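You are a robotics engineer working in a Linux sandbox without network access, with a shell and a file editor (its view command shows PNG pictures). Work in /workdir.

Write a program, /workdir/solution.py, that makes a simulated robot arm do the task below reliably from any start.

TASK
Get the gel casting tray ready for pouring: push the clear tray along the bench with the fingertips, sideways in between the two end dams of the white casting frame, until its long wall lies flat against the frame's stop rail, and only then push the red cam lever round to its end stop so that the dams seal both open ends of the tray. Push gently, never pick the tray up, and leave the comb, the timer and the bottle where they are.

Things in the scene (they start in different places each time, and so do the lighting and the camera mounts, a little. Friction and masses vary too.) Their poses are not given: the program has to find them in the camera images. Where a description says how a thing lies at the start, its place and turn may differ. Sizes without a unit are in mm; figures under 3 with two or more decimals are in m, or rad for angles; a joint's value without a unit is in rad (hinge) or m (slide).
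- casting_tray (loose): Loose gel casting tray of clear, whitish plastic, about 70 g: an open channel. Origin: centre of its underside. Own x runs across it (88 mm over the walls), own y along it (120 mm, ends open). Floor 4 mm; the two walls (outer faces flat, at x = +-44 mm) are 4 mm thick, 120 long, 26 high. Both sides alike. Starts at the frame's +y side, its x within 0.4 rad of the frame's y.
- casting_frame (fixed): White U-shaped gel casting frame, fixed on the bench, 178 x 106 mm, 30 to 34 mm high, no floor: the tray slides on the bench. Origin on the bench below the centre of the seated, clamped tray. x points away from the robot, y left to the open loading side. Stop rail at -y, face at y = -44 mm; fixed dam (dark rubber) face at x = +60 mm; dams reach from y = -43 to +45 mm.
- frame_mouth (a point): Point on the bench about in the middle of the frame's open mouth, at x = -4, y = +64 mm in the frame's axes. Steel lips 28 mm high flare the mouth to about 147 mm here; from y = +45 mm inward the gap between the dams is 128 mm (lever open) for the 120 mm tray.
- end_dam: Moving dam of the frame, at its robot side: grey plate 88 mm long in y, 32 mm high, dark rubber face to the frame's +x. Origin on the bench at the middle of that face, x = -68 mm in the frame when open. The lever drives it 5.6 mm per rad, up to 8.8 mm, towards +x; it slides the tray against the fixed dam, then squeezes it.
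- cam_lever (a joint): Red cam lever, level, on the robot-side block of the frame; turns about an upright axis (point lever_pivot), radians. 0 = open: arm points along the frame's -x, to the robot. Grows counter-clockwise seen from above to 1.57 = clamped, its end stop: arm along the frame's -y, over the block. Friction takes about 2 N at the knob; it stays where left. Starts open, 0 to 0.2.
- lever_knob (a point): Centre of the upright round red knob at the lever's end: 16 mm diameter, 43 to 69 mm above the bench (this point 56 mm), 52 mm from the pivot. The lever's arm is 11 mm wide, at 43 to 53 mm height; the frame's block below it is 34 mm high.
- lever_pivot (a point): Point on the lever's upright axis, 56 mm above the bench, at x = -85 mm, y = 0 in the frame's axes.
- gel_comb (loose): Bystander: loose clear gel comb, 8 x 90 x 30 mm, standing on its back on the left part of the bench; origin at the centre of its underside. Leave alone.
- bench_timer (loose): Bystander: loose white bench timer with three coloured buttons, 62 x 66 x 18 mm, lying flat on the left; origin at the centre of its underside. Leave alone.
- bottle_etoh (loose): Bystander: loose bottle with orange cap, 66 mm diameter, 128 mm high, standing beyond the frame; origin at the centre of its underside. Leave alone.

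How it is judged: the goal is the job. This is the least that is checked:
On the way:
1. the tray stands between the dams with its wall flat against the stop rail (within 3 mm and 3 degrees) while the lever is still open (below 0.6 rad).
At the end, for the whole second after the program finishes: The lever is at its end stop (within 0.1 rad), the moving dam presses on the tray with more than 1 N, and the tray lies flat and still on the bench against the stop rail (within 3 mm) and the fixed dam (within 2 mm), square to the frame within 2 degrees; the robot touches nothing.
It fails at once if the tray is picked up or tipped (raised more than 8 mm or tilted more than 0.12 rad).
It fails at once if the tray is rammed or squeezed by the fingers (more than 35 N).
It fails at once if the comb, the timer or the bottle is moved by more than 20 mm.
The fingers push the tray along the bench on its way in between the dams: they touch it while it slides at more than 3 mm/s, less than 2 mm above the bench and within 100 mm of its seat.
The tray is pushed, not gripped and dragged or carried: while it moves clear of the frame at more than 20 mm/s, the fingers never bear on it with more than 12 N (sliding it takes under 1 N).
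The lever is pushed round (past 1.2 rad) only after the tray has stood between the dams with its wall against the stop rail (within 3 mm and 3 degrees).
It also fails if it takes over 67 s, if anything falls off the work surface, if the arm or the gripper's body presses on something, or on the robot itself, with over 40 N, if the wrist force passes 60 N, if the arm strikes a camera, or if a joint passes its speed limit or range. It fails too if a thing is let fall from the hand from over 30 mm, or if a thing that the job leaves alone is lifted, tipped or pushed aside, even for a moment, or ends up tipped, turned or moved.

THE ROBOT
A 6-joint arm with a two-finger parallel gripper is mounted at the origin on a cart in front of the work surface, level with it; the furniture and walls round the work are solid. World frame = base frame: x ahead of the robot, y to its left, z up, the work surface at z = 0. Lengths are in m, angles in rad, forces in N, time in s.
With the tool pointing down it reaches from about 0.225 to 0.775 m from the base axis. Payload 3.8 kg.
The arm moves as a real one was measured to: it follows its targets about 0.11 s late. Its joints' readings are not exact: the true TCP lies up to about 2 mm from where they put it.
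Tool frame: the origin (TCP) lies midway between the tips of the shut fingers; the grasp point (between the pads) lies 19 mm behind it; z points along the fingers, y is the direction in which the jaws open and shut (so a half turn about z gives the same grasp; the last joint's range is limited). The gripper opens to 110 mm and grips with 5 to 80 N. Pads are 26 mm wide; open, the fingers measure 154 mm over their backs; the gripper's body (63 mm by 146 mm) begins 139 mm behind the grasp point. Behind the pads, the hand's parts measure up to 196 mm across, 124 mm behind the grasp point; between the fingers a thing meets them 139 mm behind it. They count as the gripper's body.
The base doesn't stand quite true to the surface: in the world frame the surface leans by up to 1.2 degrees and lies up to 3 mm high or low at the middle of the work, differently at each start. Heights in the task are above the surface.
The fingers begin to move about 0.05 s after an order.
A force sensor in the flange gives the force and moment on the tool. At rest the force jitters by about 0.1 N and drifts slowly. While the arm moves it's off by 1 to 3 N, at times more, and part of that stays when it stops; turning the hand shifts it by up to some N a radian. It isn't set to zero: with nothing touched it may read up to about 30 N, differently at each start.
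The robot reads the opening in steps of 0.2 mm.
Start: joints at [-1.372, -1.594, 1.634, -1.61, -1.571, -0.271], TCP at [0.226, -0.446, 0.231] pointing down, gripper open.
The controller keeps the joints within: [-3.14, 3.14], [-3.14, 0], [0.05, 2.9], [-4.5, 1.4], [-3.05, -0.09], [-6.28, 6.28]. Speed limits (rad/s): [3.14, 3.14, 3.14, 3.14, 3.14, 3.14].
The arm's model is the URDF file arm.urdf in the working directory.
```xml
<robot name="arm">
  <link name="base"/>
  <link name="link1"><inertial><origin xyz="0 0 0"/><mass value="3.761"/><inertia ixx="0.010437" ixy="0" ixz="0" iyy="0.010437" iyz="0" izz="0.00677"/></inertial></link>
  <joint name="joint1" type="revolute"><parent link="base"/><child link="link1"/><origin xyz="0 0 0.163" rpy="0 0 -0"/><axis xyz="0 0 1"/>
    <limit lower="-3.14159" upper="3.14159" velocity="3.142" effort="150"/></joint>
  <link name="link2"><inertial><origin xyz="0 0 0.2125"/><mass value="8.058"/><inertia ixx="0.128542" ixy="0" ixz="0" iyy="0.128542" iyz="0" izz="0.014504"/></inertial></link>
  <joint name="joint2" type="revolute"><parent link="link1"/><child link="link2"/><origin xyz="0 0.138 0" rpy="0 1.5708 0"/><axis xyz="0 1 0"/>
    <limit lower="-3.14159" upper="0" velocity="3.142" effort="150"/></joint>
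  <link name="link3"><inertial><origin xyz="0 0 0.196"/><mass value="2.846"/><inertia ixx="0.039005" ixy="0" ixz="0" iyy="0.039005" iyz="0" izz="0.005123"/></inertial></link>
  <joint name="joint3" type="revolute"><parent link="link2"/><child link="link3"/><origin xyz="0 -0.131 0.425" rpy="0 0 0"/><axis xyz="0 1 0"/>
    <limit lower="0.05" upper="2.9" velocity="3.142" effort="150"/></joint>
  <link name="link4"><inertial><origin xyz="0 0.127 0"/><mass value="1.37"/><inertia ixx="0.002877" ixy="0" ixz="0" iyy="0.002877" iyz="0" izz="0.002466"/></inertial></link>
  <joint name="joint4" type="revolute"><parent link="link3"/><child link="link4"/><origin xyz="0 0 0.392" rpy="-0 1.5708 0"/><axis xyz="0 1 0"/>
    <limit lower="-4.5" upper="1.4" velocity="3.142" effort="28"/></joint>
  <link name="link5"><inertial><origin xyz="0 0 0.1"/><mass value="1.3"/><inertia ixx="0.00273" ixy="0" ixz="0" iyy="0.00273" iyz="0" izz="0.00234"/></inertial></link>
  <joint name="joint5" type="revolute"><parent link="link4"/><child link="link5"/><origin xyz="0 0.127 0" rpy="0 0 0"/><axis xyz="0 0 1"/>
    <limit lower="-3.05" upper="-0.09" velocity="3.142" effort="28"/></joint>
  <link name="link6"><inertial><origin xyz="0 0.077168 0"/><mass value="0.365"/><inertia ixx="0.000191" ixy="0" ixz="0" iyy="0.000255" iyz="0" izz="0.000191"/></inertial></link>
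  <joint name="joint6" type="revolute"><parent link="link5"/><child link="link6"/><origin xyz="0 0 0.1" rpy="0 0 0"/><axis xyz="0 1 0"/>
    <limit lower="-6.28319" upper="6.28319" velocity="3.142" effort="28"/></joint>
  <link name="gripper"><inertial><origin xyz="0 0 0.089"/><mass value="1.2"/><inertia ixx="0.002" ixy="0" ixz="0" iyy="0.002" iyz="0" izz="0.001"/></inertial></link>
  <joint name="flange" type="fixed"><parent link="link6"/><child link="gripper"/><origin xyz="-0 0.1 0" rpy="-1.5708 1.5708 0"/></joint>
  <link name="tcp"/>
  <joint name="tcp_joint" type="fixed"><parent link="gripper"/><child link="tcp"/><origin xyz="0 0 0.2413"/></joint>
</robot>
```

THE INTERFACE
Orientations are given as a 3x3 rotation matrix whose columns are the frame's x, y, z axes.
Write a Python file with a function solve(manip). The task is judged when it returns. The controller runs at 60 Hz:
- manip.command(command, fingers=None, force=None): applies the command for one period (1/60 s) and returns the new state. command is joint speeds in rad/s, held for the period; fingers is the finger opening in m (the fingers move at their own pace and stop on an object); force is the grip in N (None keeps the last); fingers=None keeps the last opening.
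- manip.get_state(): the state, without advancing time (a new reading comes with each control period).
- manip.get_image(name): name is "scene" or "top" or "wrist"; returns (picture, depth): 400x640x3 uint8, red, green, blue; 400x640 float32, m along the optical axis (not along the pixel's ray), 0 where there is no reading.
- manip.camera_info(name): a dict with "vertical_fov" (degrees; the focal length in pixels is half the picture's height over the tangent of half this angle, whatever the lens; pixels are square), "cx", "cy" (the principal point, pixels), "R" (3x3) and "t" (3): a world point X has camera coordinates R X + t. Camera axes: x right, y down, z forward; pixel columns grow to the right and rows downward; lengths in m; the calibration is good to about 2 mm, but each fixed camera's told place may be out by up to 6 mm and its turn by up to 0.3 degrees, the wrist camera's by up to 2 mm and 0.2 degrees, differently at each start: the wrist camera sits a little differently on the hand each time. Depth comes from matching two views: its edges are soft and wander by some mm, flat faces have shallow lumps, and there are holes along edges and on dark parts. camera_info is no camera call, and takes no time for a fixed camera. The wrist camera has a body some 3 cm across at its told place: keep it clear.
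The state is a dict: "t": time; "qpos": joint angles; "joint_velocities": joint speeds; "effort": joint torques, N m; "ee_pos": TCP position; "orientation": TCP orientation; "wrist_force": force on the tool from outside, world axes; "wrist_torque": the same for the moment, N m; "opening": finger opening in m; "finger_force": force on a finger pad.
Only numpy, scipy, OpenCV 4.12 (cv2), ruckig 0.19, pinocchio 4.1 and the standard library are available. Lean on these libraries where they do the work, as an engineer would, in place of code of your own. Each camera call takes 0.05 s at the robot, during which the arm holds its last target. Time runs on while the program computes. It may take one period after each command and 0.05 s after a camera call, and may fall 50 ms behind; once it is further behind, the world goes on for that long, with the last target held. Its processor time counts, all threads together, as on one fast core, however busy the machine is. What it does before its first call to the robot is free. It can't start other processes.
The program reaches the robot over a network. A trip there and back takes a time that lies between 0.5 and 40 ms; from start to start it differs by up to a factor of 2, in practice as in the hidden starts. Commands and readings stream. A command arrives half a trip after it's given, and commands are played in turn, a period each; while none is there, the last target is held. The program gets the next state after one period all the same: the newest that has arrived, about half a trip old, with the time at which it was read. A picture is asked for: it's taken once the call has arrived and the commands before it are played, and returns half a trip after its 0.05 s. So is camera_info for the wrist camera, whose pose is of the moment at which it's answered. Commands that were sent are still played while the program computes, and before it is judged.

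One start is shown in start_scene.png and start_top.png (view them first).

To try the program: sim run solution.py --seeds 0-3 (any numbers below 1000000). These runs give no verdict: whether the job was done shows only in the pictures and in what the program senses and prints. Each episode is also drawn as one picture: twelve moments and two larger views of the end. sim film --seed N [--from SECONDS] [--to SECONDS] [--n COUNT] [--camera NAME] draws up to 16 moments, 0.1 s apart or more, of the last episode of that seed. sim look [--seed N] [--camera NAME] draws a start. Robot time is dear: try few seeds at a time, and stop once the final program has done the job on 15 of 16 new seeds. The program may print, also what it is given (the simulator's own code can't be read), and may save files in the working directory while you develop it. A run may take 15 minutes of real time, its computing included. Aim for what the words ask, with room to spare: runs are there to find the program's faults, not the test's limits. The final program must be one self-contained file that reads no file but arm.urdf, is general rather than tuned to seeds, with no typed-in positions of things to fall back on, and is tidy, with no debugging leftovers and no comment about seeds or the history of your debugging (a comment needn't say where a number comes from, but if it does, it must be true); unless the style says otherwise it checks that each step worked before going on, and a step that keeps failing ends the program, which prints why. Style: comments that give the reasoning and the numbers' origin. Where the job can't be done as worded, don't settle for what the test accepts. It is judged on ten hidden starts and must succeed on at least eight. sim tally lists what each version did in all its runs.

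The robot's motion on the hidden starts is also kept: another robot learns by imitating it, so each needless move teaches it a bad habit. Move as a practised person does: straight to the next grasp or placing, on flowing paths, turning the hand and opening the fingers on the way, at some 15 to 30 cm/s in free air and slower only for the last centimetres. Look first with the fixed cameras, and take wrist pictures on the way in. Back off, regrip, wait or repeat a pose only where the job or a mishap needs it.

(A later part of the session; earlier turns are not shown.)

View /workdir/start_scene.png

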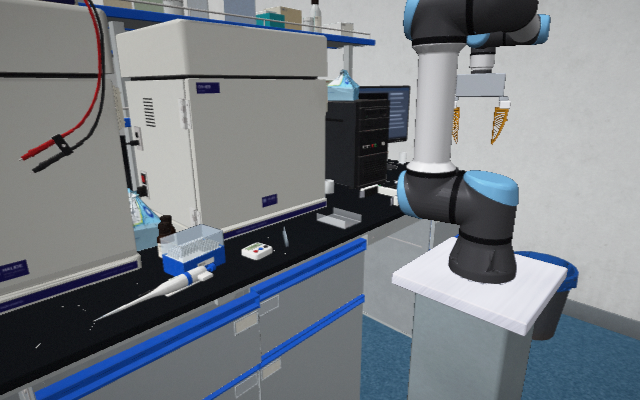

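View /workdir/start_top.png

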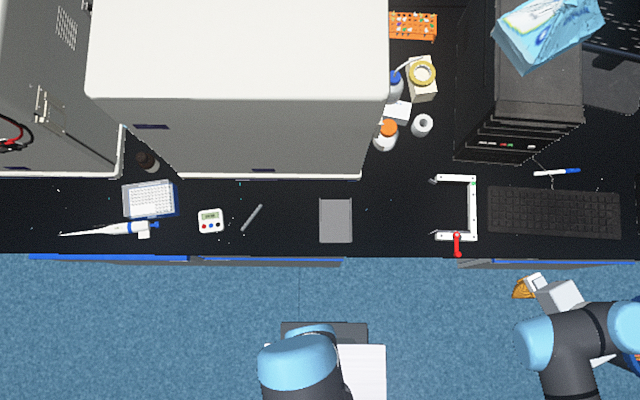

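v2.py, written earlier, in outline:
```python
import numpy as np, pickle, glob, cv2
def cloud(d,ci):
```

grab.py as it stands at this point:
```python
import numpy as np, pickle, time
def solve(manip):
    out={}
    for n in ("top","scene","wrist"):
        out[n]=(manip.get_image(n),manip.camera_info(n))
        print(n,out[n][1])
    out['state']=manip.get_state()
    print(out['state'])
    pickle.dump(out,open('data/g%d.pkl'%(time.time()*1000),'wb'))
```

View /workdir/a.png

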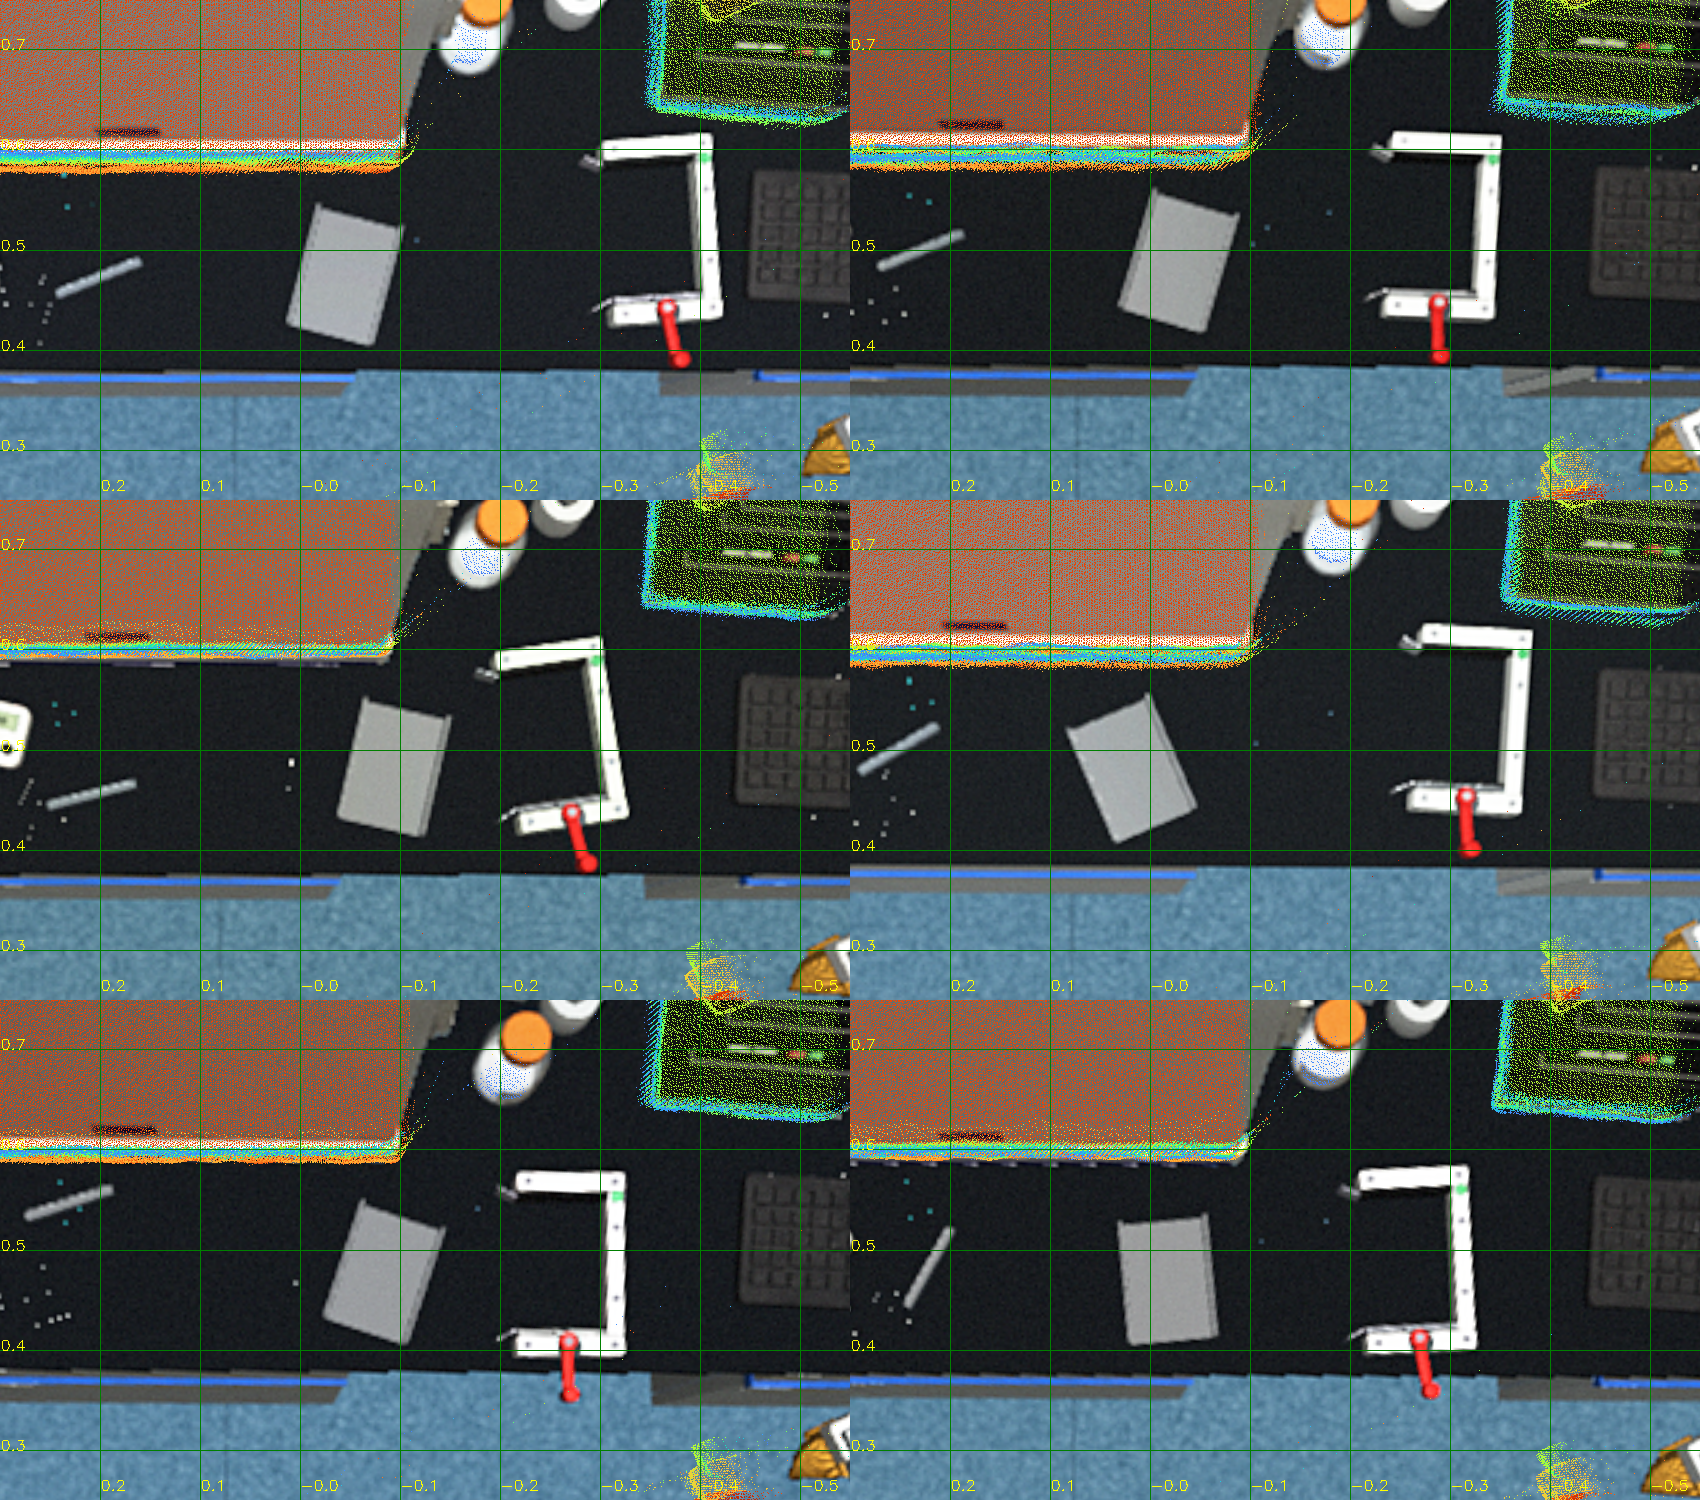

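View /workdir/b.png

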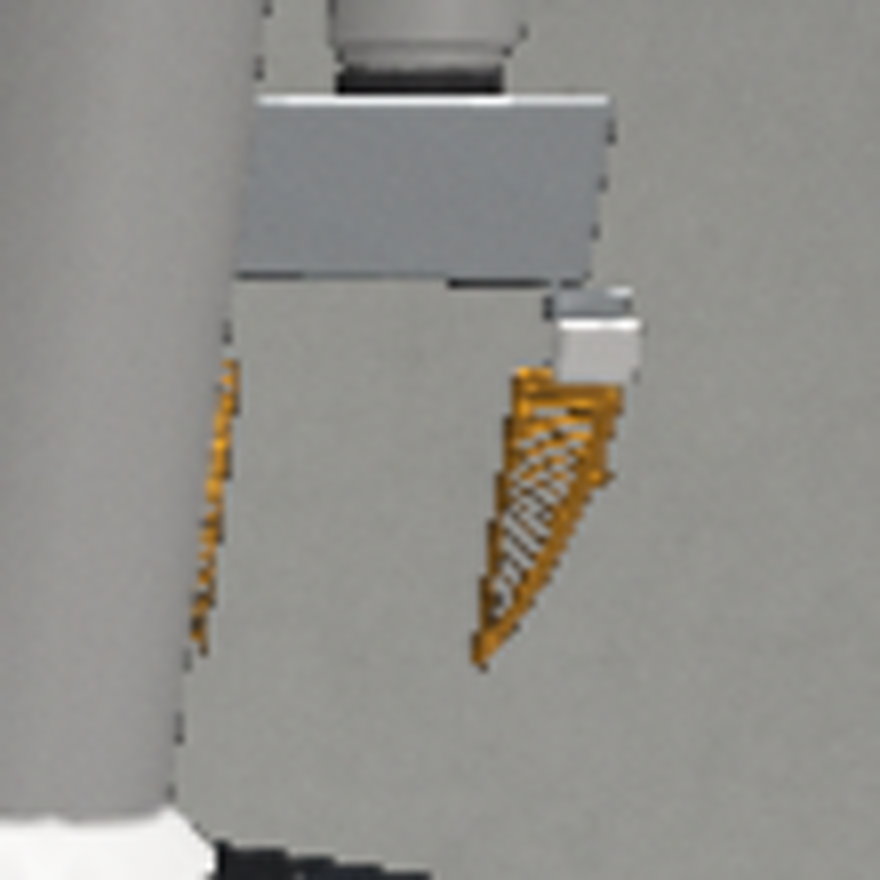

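```bash
cd /workdir; cat > survey.py <<'E'
import numpy as np, pickle, time, pinocchio as pin
m=pin.buildModelFromUrdf('arm.urdf');D=m.createData();F=m.getFrameId('tcp')
def rot(y):
    c,s=np.cos(y),np.sin(y); return np.array([[c,s,0],[s,-c,0],[0,0,-1.]])
def ik(q,p):
    T=pin.SE3(rot(p[3]),np.array(p[:3]))
    for _ in range(3):
        pin.framesForwardKinematics(m,D,q)
        e=pin.log(D.oMf[F].actInv(T)).vector
        q=q+np.linalg.solve(pin.computeFrameJacobian(m,D,q,F),e)
    return q
def solve(manip):
    out={'w':[],'log':[]}
    out['top']=(manip.get_image('top'),manip.camera_info('top'))
    s=manip.get_state();q=s['qpos'].copy();R=s['orientation']
    p=np.r_[s['ee_pos'],np.arctan2(R[1,0],R[0,0])]
    for g,o in [((.48,-.2,.2,np.pi/2),.06),((.49,-.2,.09,np.pi/2),.06),((.45,-.24,.09,np.pi/2),.06),((.48,.06,.10,np.pi/2),.06),((.48,.06,.05,np.pi/2),.06),((.45,-.05,.1,np.pi*.8),0.)]:
        g=np.array(g);n=int(60*max(.7,np.linalg.norm((g-p)[:3])/.18))
        for i in range(1,n+25):
            u=min(i/n,1);u=u**3*(10-15*u+6*u*u);c=p+(g-p)*u
            q2=ik(q,c);s=manip.command((q2-q)*60,fingers=o);q=q2
            out['log'].append(np.r_[s['t'],c,s['ee_pos'],s['wrist_force'],s['opening']])
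        p=g
        t0=s['t']
        out['w'].append((manip.get_image('wrist'),manip.camera_info('wrist'),manip.get_state()))
        print(s['ee_pos']-g[:3],manip.get_state()['t']-t0)
    out['scene']=(manip.get_image('scene'),manip.camera_info('scene'))
    pickle.dump(out,open('data/s%d.pkl'%(time.time()*1000),'wb'))
E
sim run survey.py --seeds 1-2; cat > v3.py <<'E'
import numpy as np, pickle, glob, cv2
from v2 import *
o=pickle.load(open(sorted(glob.glob('data/s*.pkl'))[0],'rb'))
rows=[]
for (im,d),ci,s in o['w']:
    W=cloud(d,ci)
    z=np.clip((W[...,2]+0.02)/0.09,0,1)
    zi=cv2.applyColorMap((z*255).astype(np.uint8),cv2.COLORMAP_TURBO); zi[d==0]=0
    rows.append(np.hstack([im[...,::-1],zi]))
cv2.imwrite('a.png',np.vstack(rows[:3]));cv2.imwrite('b.png',np.vstack(rows[3:]))
E
python v3.py
```

View /workdir/a.png

View /workdir/b.png

```text
seed 1: ran (10.64 s)
  peaks (forces smoothed over 0.04 s; joint_speed as a share of its limit): {'wrist_N': 2.0, 'joint_speed': 0.96}
  printed:
    [-3.92442123e-06 -9.69302565e-07 -3.53643272e-06] 0.06669999999999998
    [ 2.56004923e-06 -5.33805190e-06  9.33243224e-08] 0.06660000000000021
    [-2.68886940e-06 -4.94287773e-06 -1.41697910e-07] 0.06669999999999998
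    [-5.07587628e-06  8.87864385e-07 -7.14231183e-06] 0.06660000000000021
    [ 6.71310096e-07 -1.51831420e-06 -3.32954586e-07] 0.06670000000000087
    [-8.93725660e-07 -3.84010654e-06  2.38797912e-06] 0.06670000000000087
seed 2: ran (10.67 s)
  peaks (forces smoothed over 0.04 s; joint_speed as a share of its limit): {'wrist_N': 2.0, 'joint_speed': 0.96}
  printed:
    [ 1.72831097e-06 -1.49072846e-07 -1.30364855e-05] 0.07500000000000018
    [-1.26535312e-06  5.21105578e-06 -9.76240407e-06] 0.06669999999999998
    [-2.59514112e-06  5.96913436e-07 -8.77802627e-06] 0.06660000000000021
    [-7.53492201e-06  6.92186154e-06 -1.15044653e-05] 0.07499999999999929
    [-1.65139104e-06 -1.15220484e-06 -4.40709737e-06] 0.06670000000000087
    [ 2.29644347e-06 -6.42463982e-06 -7.79785259e-07] 0.06659999999999933
seed 1 drawn, picture: /workdir/pics/film_8_1.png
seed 2 drawn, picture: /workdir/pics/film_8_2.png
2 run
```

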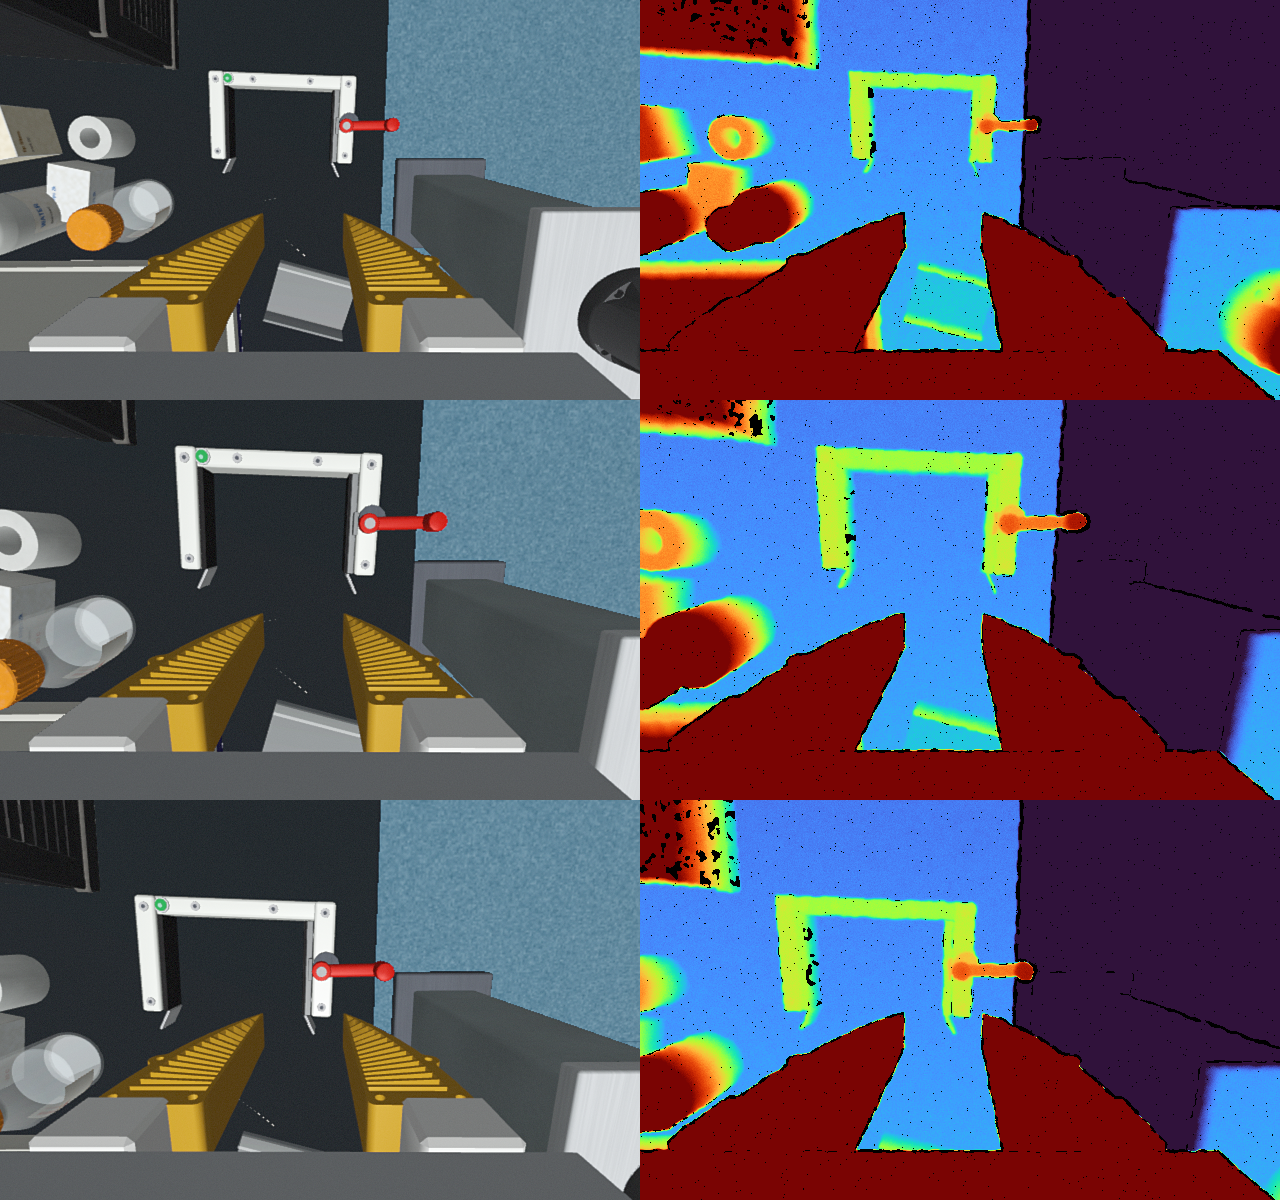

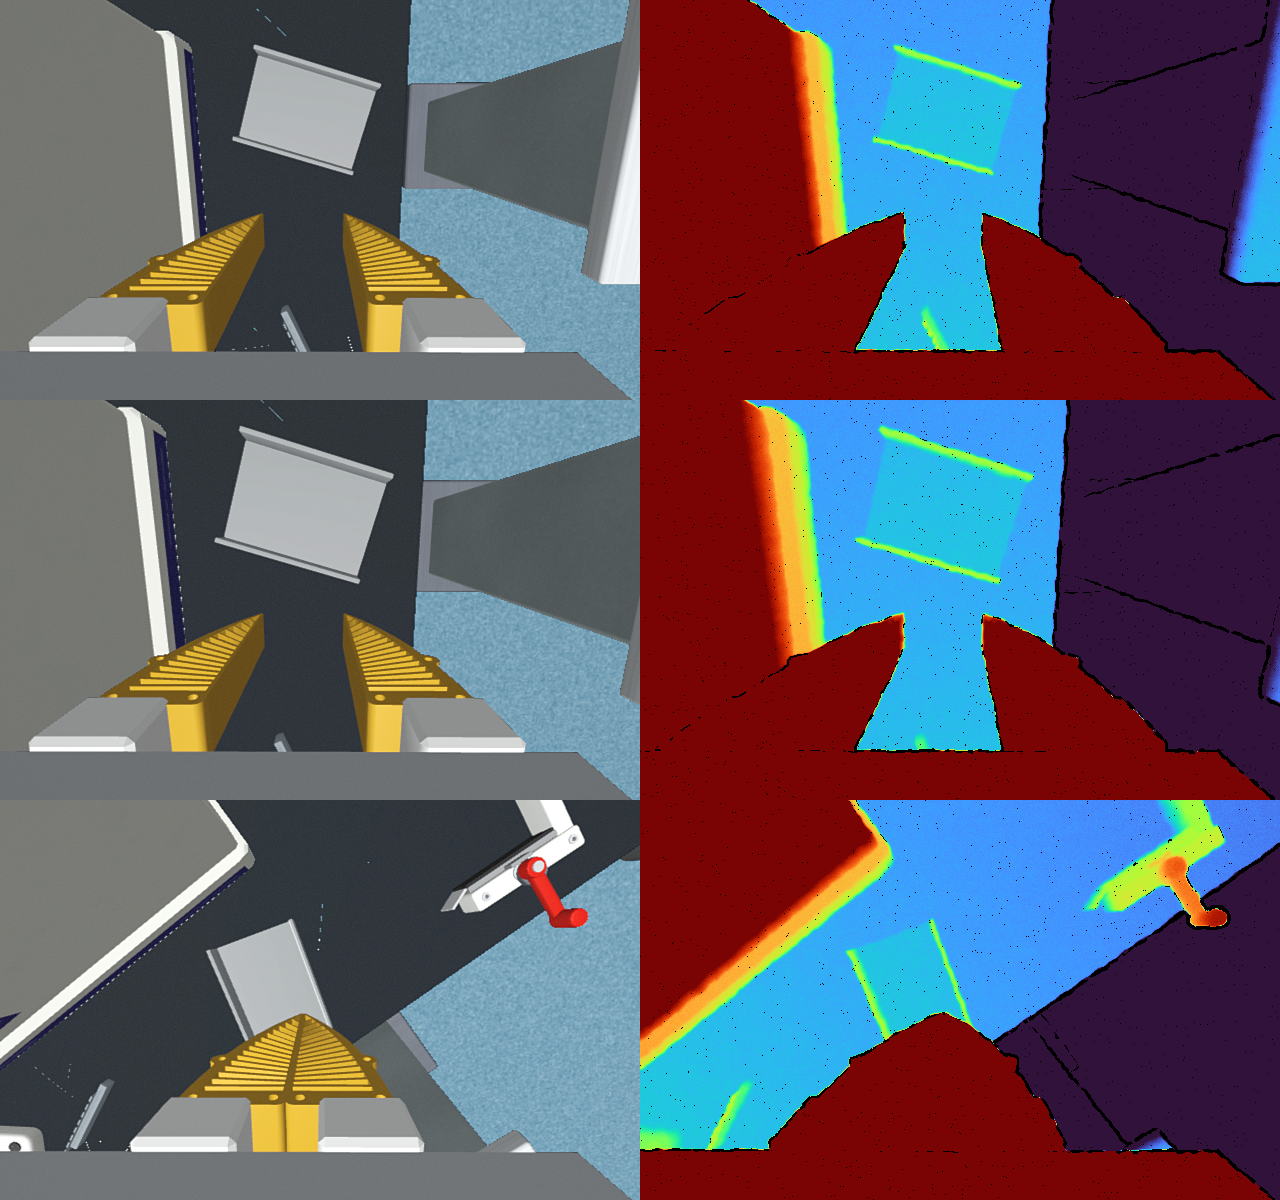

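```bash
cd /workdir; cat > v4.py <<'E'
import numpy as np, pickle, glob, cv2
from v2 import *
np.set_printoptions(precision=4,suppress=True,linewidth=150)
def plane(W,d):
    P=W[(d>0)&(abs(W[...,2])<.02)&(W[...,0]>.39)&(W[...,0]<.7)]
    k=np.ones(len(P),bool)
    for t in (.008,.004,.003,.002,.002):
        A=np.c_[P[:,:2],np.ones(len(P))];c=np.linalg.lstsq(A[k],P[k,2],rcond=None)[0];k=abs(A@c-P[:,2])<t
    return c,np.std((A@c-P[:,2])[k])
outs=[]
for fn in sorted(glob.glob('data/s*.pkl')):
    o=pickle.load(open(fn,'rb'))
    (im,d),ci=o['top'];c,sd=plane(cloud(d,ci),d);print('top',c,c@[.48,-.2,1],sd)
    for n,((im,d),ci,s) in enumerate(o['w']):
        W=cloud(d,ci);c,sd=plane(W,d);print(n,c,c@[.48,-.2,1],sd)
        if n in(1,2):
            H=W[...,2]-W[...,0]*c[0]-W[...,1]*c[1]-c[2]
            X,Y=np.meshgrid(np.arange(.62,.35,-.0003),np.arange(-.17,-.35,-.0003),indexing='ij')
            P=np.stack([X,Y,X*c[0]+Y*c[1]+c[2]+.034],-1)@ci['R'].T+ci['t']
            f=200/np.tan(np.radians(ci['vertical_fov'])/2)
            mp=(P[...,0]/P[...,2]*f+ci['cx']).astype('f'),(P[...,1]/P[...,2]*f+ci['cy']).astype('f')
            a=cv2.remap(im[...,::-1].copy(),*mp,cv2.INTER_CUBIC);h=cv2.remap(H,*mp,cv2.INTER_NEAREST)
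            zi=cv2.applyColorMap((np.clip((h-.024)/.016,0,1)*255).astype(np.uint8),cv2.COLORMAP_TURBO)
            if n==1: outs.append(np.hstack([a,zi]))
    L=np.array(o['log']);
    v=np.gradient(L[:,2])*60;k=abs(v)>.1;print('lag',np.median((L[k,2]-L[k,6])/v[k]))
    print(L[::15,[0,8,9,10,11]])
cv2.imwrite('a.png',np.vstack(outs))
E
python v4.py
```

View /workdir/a.png

```text
top [0.0036 0.0144 0.0016] 0.00043670840032677656 0.0011316250551127328
0 [-0.0001  0.0177  0.0014] -0.002197520247471464 0.0008123864553456433
1 [0.0002 0.0172 0.0008] -0.002540153378800623 0.0007318343331696474
2 [0.0006 0.0174 0.0006] -0.0025179939672246234 0.0007315353138769433
3 [-0.0016  0.0163  0.0008] -0.003211521994022739 0.0007396678448299002
4 [-0.0018  0.0159  0.0008] -0.003204910341329013 0.0007055524596658672
5 [-0.      0.0154  0.0002] -0.0028642417251068305 0.0007347707394847492
lag 0.10449643105959838
[[ 0.075  -0.3646 -1.6813 -7.2584  0.1105]
 [ 0.325  -0.7292 -2.3906 -7.648   0.0627]
 [ 0.575  -0.7479 -1.7235 -6.4605  0.06  ]
 [ 0.825  -0.3082 -2.578  -5.7719  0.06  ]
 [ 1.075  -0.9158 -3.7256 -6.433   0.06  ]
 [ 1.325  -1.068  -3.4861 -8.7442  0.06  ]
 [ 1.575  -0.7762 -0.9461 -6.6898  0.06  ]
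 [ 1.825   0.5728 -2.1103 -8.2876  0.06  ]
 [ 2.075  -0.5139 -2.8803 -7.8502  0.06  ]
 [ 2.325  -1.1811 -3.1405 -7.2146  0.06  ]
 [ 2.65   -0.8368 -2.8375 -6.4162  0.06  ]
 [ 2.9    -1.9774 -0.8446 -7.0637  0.06  ]
 [ 3.15    0.418  -3.097  -8.0129  0.06  ]
 [ 3.4    -0.0943 -2.7648 -6.9016  0.06  ]
 [ 3.7167 -0.1511 -2.9808 -6.7027  0.06  ]
 [ 3.9667  0.6785 -1.5579 -7.5842  0.06  ]
 [ 4.2167 -0.8103 -2.4878 -7.3221  0.06  ]
 [ 4.4667 -0.3063 -1.7483 -6.7864  0.06  ]
 [ 4.7167  0.0607 -1.8677 -6.5433  0.06  ]
 [ 5.0333 -0.6303 -2.1822 -7.7501  0.06  ]
 [ 5.2833 -0.8277 -3.4672 -7.4647  0.06  ]
 [ 5.5333 -2.5168 -3.2442 -6.993   0.06  ]
 [ 5.7833 -0.7689 -2.4065 -6.1486  0.06  ]
 [ 6.0333 -2.1871 -1.2445 -5.6267  0.06  ]
 [ 6.2833 -0.8617 -2.5797 -7.6928  0.06  ]
 [ 6.5333 -0.4043 -3.0419 -7.3206  0.06  ]
 [ 6.7833 -1.135  -3.0795 -7.4934  0.06  ]
 [ 7.1083 -1.0292 -2.8033 -6.7927  0.06  ]
 [ 7.3583 -0.8325 -1.6275 -6.1383  0.06  ]
 [ 7.6083 -0.1856 -3.1257 -6.8068  0.06  ]
 [ 7.8583 -1.0299 -2.5215 -7.3631  0.06  ]
 [ 8.175  -0.7741 -2.6517 -7.4542  0.06  ]
 [ 8.425   1.2923 -1.8542 -8.1649  0.0031]
 [ 8.675   0.3315 -1.1826 -6.5403  0.0004]
 [ 8.925   0.117  -1.6133 -7.7075  0.0004]
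 [ 9.175   0.0673 -0.828  -7.5421  0.0004]]
top [-0.0188  0.0016  0.0088] -0.0004969109601351655 0.0011246495683342656
0 [-0.0177  0.0033  0.0112] 0.0021072624191742877 0.000810541715109246
1 [-0.018   0.0052  0.012 ] 0.0022792119948776522 0.0007518938580070138
2 [-0.0175  0.0053  0.012 ] 0.0024874298743039515 0.0007450869515900802
3 [-0.0201  0.0007  0.0114] 0.0015941726135047206 0.0007481766924812902
4 [-0.0191  0.0008  0.0108] 0.0014968886371425454 0.0007097297264427578
5 [-0.0197  0.0027  0.0113] 0.0013434558214610315 0.0007329562102337447
lag 0.10453392184418697
[[ 0.075   0.6545 -5.2125 -2.2184  0.1105]
 [ 0.325   0.6344 -4.8262 -1.6157  0.0627]
 [ 0.575   0.9541 -4.6162 -0.9066  0.06  ]
 [ 0.825  -0.6173 -5.6515 -2.6903  0.06  ]
 [ 1.075  -1.9175 -4.5473 -1.3184  0.06  ]
 [ 1.325   0.2916 -5.4617 -1.3673  0.06  ]
 [ 1.575  -1.1305 -4.0748 -3.6174  0.06  ]
 [ 1.825  -1.0462 -4.8156 -1.0458  0.06  ]
 [ 2.075  -1.2021 -5.9161 -2.4974  0.06  ]
 [ 2.325  -1.7536 -6.1343 -2.698   0.06  ]
 [ 2.6417 -1.5782 -5.6327 -1.0689  0.06  ]
 [ 2.8917 -2.4376 -4.8821 -0.8132  0.06  ]
 [ 3.1417 -1.2925 -5.2503 -3.6298  0.06  ]
 [ 3.3917 -1.9188 -5.7209 -1.9195  0.06  ]
 [ 3.7083 -1.668  -5.3927 -2.1049  0.06  ]
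 [ 3.9583 -1.6879 -4.9669 -3.5127  0.06  ]
 [ 4.2083 -1.1897 -6.6516 -2.8505  0.06  ]
 [ 4.4583 -1.7653 -6.3689 -2.4008  0.06  ]
 [ 4.7083 -1.494  -6.3534 -2.6815  0.06  ]
 [ 5.025  -1.4127 -6.6707 -2.3403  0.06  ]
 [ 5.275  -0.8544 -7.659  -2.9156  0.06  ]
 [ 5.525  -0.6841 -6.7813 -0.9427  0.06  ]
 [ 5.775  -1.6209 -4.836  -2.8161  0.06  ]
 [ 6.025  -0.7594 -5.8606 -1.6992  0.06  ]
 [ 6.275  -1.6012 -5.1192 -2.0972  0.06  ]
 [ 6.525  -0.5968 -6.123  -2.1698  0.06  ]
 [ 6.775  -0.6778 -5.756  -2.0952  0.06  ]
 [ 7.0917 -0.9543 -5.7505 -1.8334  0.06  ]
 [ 7.3417 -2.1801 -6.132  -1.2174  0.06  ]
 [ 7.5917 -1.4099 -5.8627 -3.2955  0.06  ]
 [ 7.8417 -1.1451 -5.6071 -1.3997  0.06  ]
 [ 8.1583 -0.8206 -5.8117 -1.4378  0.06  ]
 [ 8.4083  1.1496 -4.0415 -2.2132  0.0031]
 [ 8.6583 -0.3278 -4.1937 -3.0081  0.0004]
 [ 8.9083  1.177  -4.0785 -2.6058  0.0004]
 [ 9.1583  2.5503 -3.079  -2.473   0.0004]]
```

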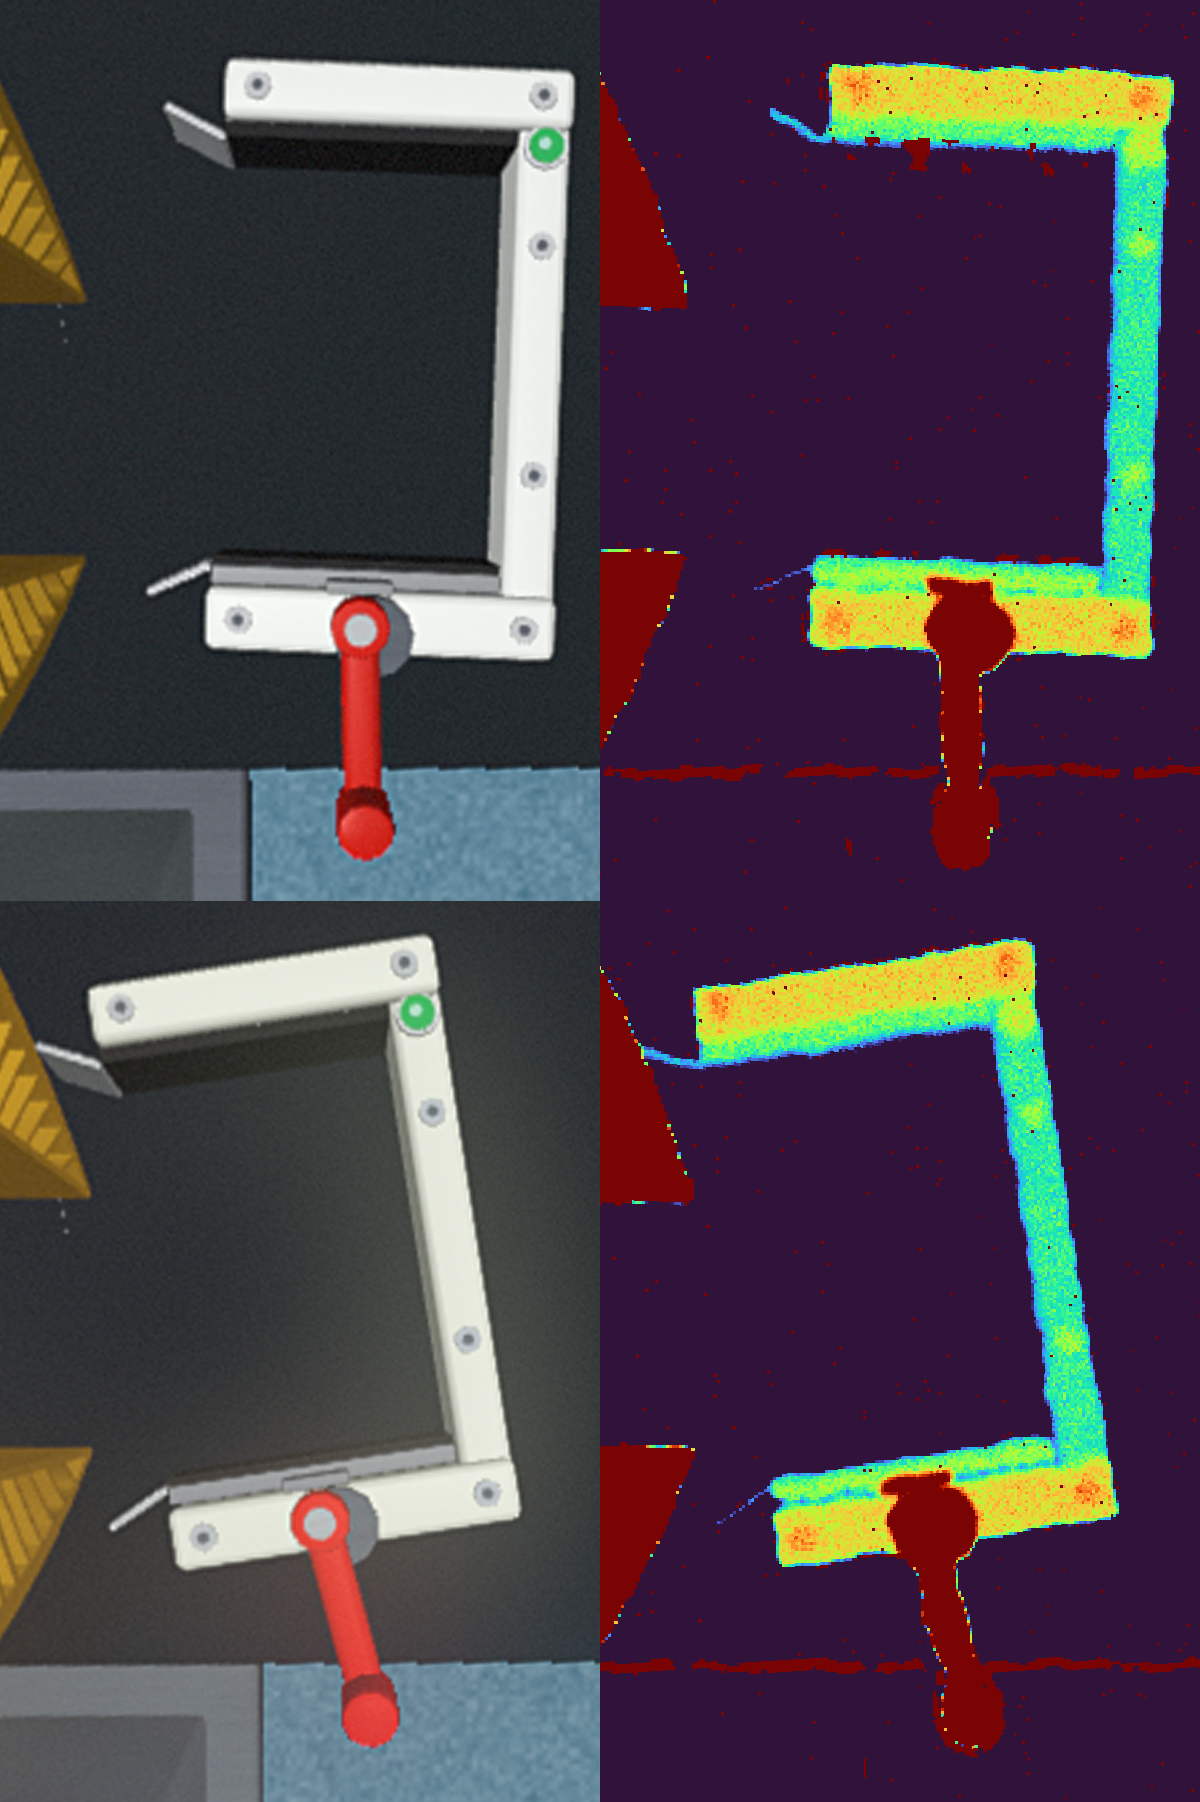

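```bash
cd /workdir; cat > grab.py <<'E'
import numpy as np, pickle, time
def solve(manip):
    out={}
    for n in ("top",):
        out[n]=(manip.get_image(n),manip.camera_info(n))
    fn='data/g%d.pkl'%(time.time()*1000);print(fn)
    pickle.dump(out,open(fn,'wb'))
E
sim run grab.py --seeds 6-25 | grep -E "^seed|data/" | paste - - 
cat > v5.py <<'E'
import numpy as np, pickle, glob, cv2
from v2 import *
np.set_printoptions(precision=4,suppress=True,linewidth=150)
for fn in sorted(glob.glob('data/s*.pkl')):
    o=pickle.load(open(fn,'rb'))
    P=np.vstack([cloud(d,ci)[(d>0)&(np.arange(400)[:,None]<260)&(np.arange(640)[None]<150)] for (im,d),ci,s in o['w'][3:5]])
    (im,d),ci=o['top'];T=cloud(d,ci)[d>0]
    for z in np.arange(.02,.6,.04):
        r=[]
        for Q in (P,T):
            k=(abs(Q[:,2]-z)<.02)&(Q[:,0]>.55)&(Q[:,0]<.65)&(abs(Q[:,1])<.15)&(Q[:,2]>.02)
            r+=list(np.percentile(Q[k,0],[2,50]))+[np.percentile(Q[k,1],.5)] if k.sum()>10 else [0,0,0]
        print(round(z,2),np.array(r))
    (im,d),ci,s=o['w'][3]
    W=(cloud(d,ci)-s['ee_pos'])@s['orientation']
    org=(im[...,0]>im[...,2].astype(int)+50)&(d>0)&(d<.26)
    Q=W[org]
    for z in np.arange(0,-.11,-.01):
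        k=(abs(Q[:,2]-z)<.005)&(Q[:,1]>0)
        if k.sum()>5:print('finger',round(z,2),np.percentile(Q[k,0],[5,30]),np.percentile(Q[k,1],[2,98]))
    print('holder',W[340,35],W[340,520],W[360,590])
rows=[]
for fn in sorted(glob.glob('data/g*.pkl'))[6:]:
    (im,d),ci=pickle.load(open(fn,'rb'))['top']
    rows.append(ortho(im[...,::-1].copy(),ci,0,.3,.68,-.45,.2,.0015)[:253,:433])
cv2.imwrite('a.png',np.vstack([np.hstack(rows[i:i+4]) for i in range(0,20,4)]))
E
python v5.py
```

View /workdir/a.png

```text
seed 6: ran (1.35 s)	    data/g1799222398465.pkl
seed 7: ran (1.36 s)	    data/g1799222398290.pkl
seed 8: ran (1.36 s)	    data/g1799222398496.pkl
seed 9: ran (1.36 s)	    data/g1799222398467.pkl
seed 10: ran (1.36 s)	    data/g1799222405774.pkl
seed 11: ran (1.36 s)	    data/g1799222405914.pkl
seed 12: ran (1.36 s)	    data/g1799222405873.pkl
seed 13: ran (1.36 s)	    data/g1799222405939.pkl
seed 14: ran (1.36 s)	    data/g1799222412382.pkl
seed 15: ran (1.36 s)	    data/g1799222413132.pkl
seed 16: ran (1.36 s)	    data/g1799222414061.pkl
seed 17: ran (1.36 s)	    data/g1799222414475.pkl
seed 18: ran (1.36 s)	    data/g1799222418983.pkl
seed 19: ran (1.36 s)	    data/g1799222420182.pkl
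seed 20: ran (1.36 s)	    data/g1799222421596.pkl
seed 21: ran (1.36 s)	    data/g1799222422636.pkl
seed 22: ran (1.36 s)	    data/g1799222425327.pkl
seed 23: ran (1.36 s)	    data/g1799222425933.pkl
seed 24: ran (1.36 s)	    data/g1799222427677.pkl
seed 25: ran (1.36 s)	    data/g1799222429010.pkl
0.02 [ 0.5865  0.5922 -0.1111  0.5873  0.5926 -0.1073]
0.06 [ 0.5907  0.5946 -0.0906  0.5927  0.5993 -0.0911]
0.1 [ 0.5935  0.5946 -0.0867  0.5974  0.6012 -0.0912]
0.14 [ 0.5934  0.5946 -0.0805  0.5986  0.6015 -0.0891]
0.18 [ 0.5934  0.5946 -0.0681  0.5972  0.6012 -0.088 ]
0.22 [ 0.5932  0.5946  0.0104  0.596   0.5998 -0.0883]
0.26 [ 0.      0.      0.      0.5951  0.5998 -0.094 ]
0.3 [ 0.      0.      0.      0.5946  0.6003 -0.092 ]
0.34 [ 0.      0.      0.      0.5967  0.6008 -0.1083]
0.38 [ 0.      0.      0.      0.5965  0.6005 -0.1084]
0.42 [ 0.      0.      0.      0.5946  0.5997 -0.1047]
0.46 [ 0.      0.      0.      0.5902  0.5945 -0.1012]
0.5 [ 0.      0.      0.      0.5898  0.5927 -0.1012]
0.54 [ 0.      0.      0.      0.59    0.5921 -0.1077]
0.58 [ 0.      0.      0.      0.5908  0.6156 -0.1049]
finger 0.0 [-0.0108 -0.008 ] [0.0283 0.06  ]
finger -0.01 [-0.0114 -0.0103] [0.0274 0.0547]
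finger -0.02 [-0.0111 -0.0101] [0.0274 0.0451]
finger -0.03 [-0.0118 -0.0106] [0.0273 0.0548]
finger -0.04 [-0.0121 -0.0107] [0.0272 0.0525]
finger -0.05 [-0.0118 -0.0108] [0.0272 0.0562]
finger -0.06 [-0.0121 -0.0112] [0.0275 0.0621]
finger -0.07 [-0.0121 -0.0115] [0.0276 0.0615]
finger -0.08 [-0.0121 -0.0114] [0.0275 0.0681]
finger -0.09 [-0.0122 -0.0116] [0.0274 0.0658]
finger -0.1 [-0.0121 -0.0116] [0.0275 0.0654]
holder [-0.0123  0.0687 -0.1438] [-0.0097 -0.0751 -0.1405] [-0.072  -0.0142 -0.2225]
0.02 [ 0.589   0.5935 -0.1007  0.5815  0.5879 -0.0955]
0.06 [ 0.5922  0.5982 -0.0897  0.5889  0.5942 -0.0876]
0.1 [ 0.5976  0.5989 -0.0855  0.5927  0.5953 -0.0884]
0.14 [ 0.5981  0.5995 -0.0807  0.5924  0.5957 -0.0826]
0.18 [ 0.5989  0.6002 -0.0686  0.5916  0.5964 -0.0813]
0.22 [ 0.5987  0.5999  0.0308  0.5936  0.5978 -0.0818]
0.26 [ 0.      0.      0.      0.5961  0.5989 -0.0834]
0.3 [ 0.      0.      0.      0.5961  0.599  -0.0831]
0.34 [ 0.      0.      0.      0.595   0.5987 -0.096 ]
0.38 [ 0.      0.      0.      0.5964  0.5992 -0.0963]
0.42 [ 0.      0.      0.      0.5967  0.5997 -0.0947]
0.46 [ 0.      0.      0.      0.5922  0.5949 -0.092 ]
0.5 [ 0.      0.      0.      0.5923  0.5943 -0.0901]
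0.54 [ 0.      0.      0.      0.5928  0.5956 -0.0985]
0.58 [ 0.      0.      0.      0.5958  0.6194 -0.091 ]
finger 0.0 [-0.0108 -0.0084] [0.0305 0.066 ]
finger -0.01 [-0.0121 -0.0106] [0.029  0.0574]
finger -0.02 [-0.012  -0.0108] [0.0286 0.053 ]
finger -0.03 [-0.0125 -0.0113] [0.0287 0.065 ]
finger -0.04 [-0.0122 -0.0113] [0.0288 0.0683]
finger -0.05 [-0.0125 -0.0114] [0.0289 0.0602]
finger -0.06 [-0.0124 -0.0116] [0.0292 0.0672]
finger -0.07 [-0.0124 -0.0119] [0.0292 0.0726]
finger -0.08 [-0.0127 -0.012 ] [0.0291 0.0676]
finger -0.09 [-0.0125 -0.0119] [0.0291 0.0671]
finger -0.1 [-0.0126 -0.012 ] [0.0291 0.0685]
holder [-0.0134  0.0671 -0.1453] [ 0.0194 -0.1035 -0.1023] [ 0.8928 -1.1755  0.9166]
```

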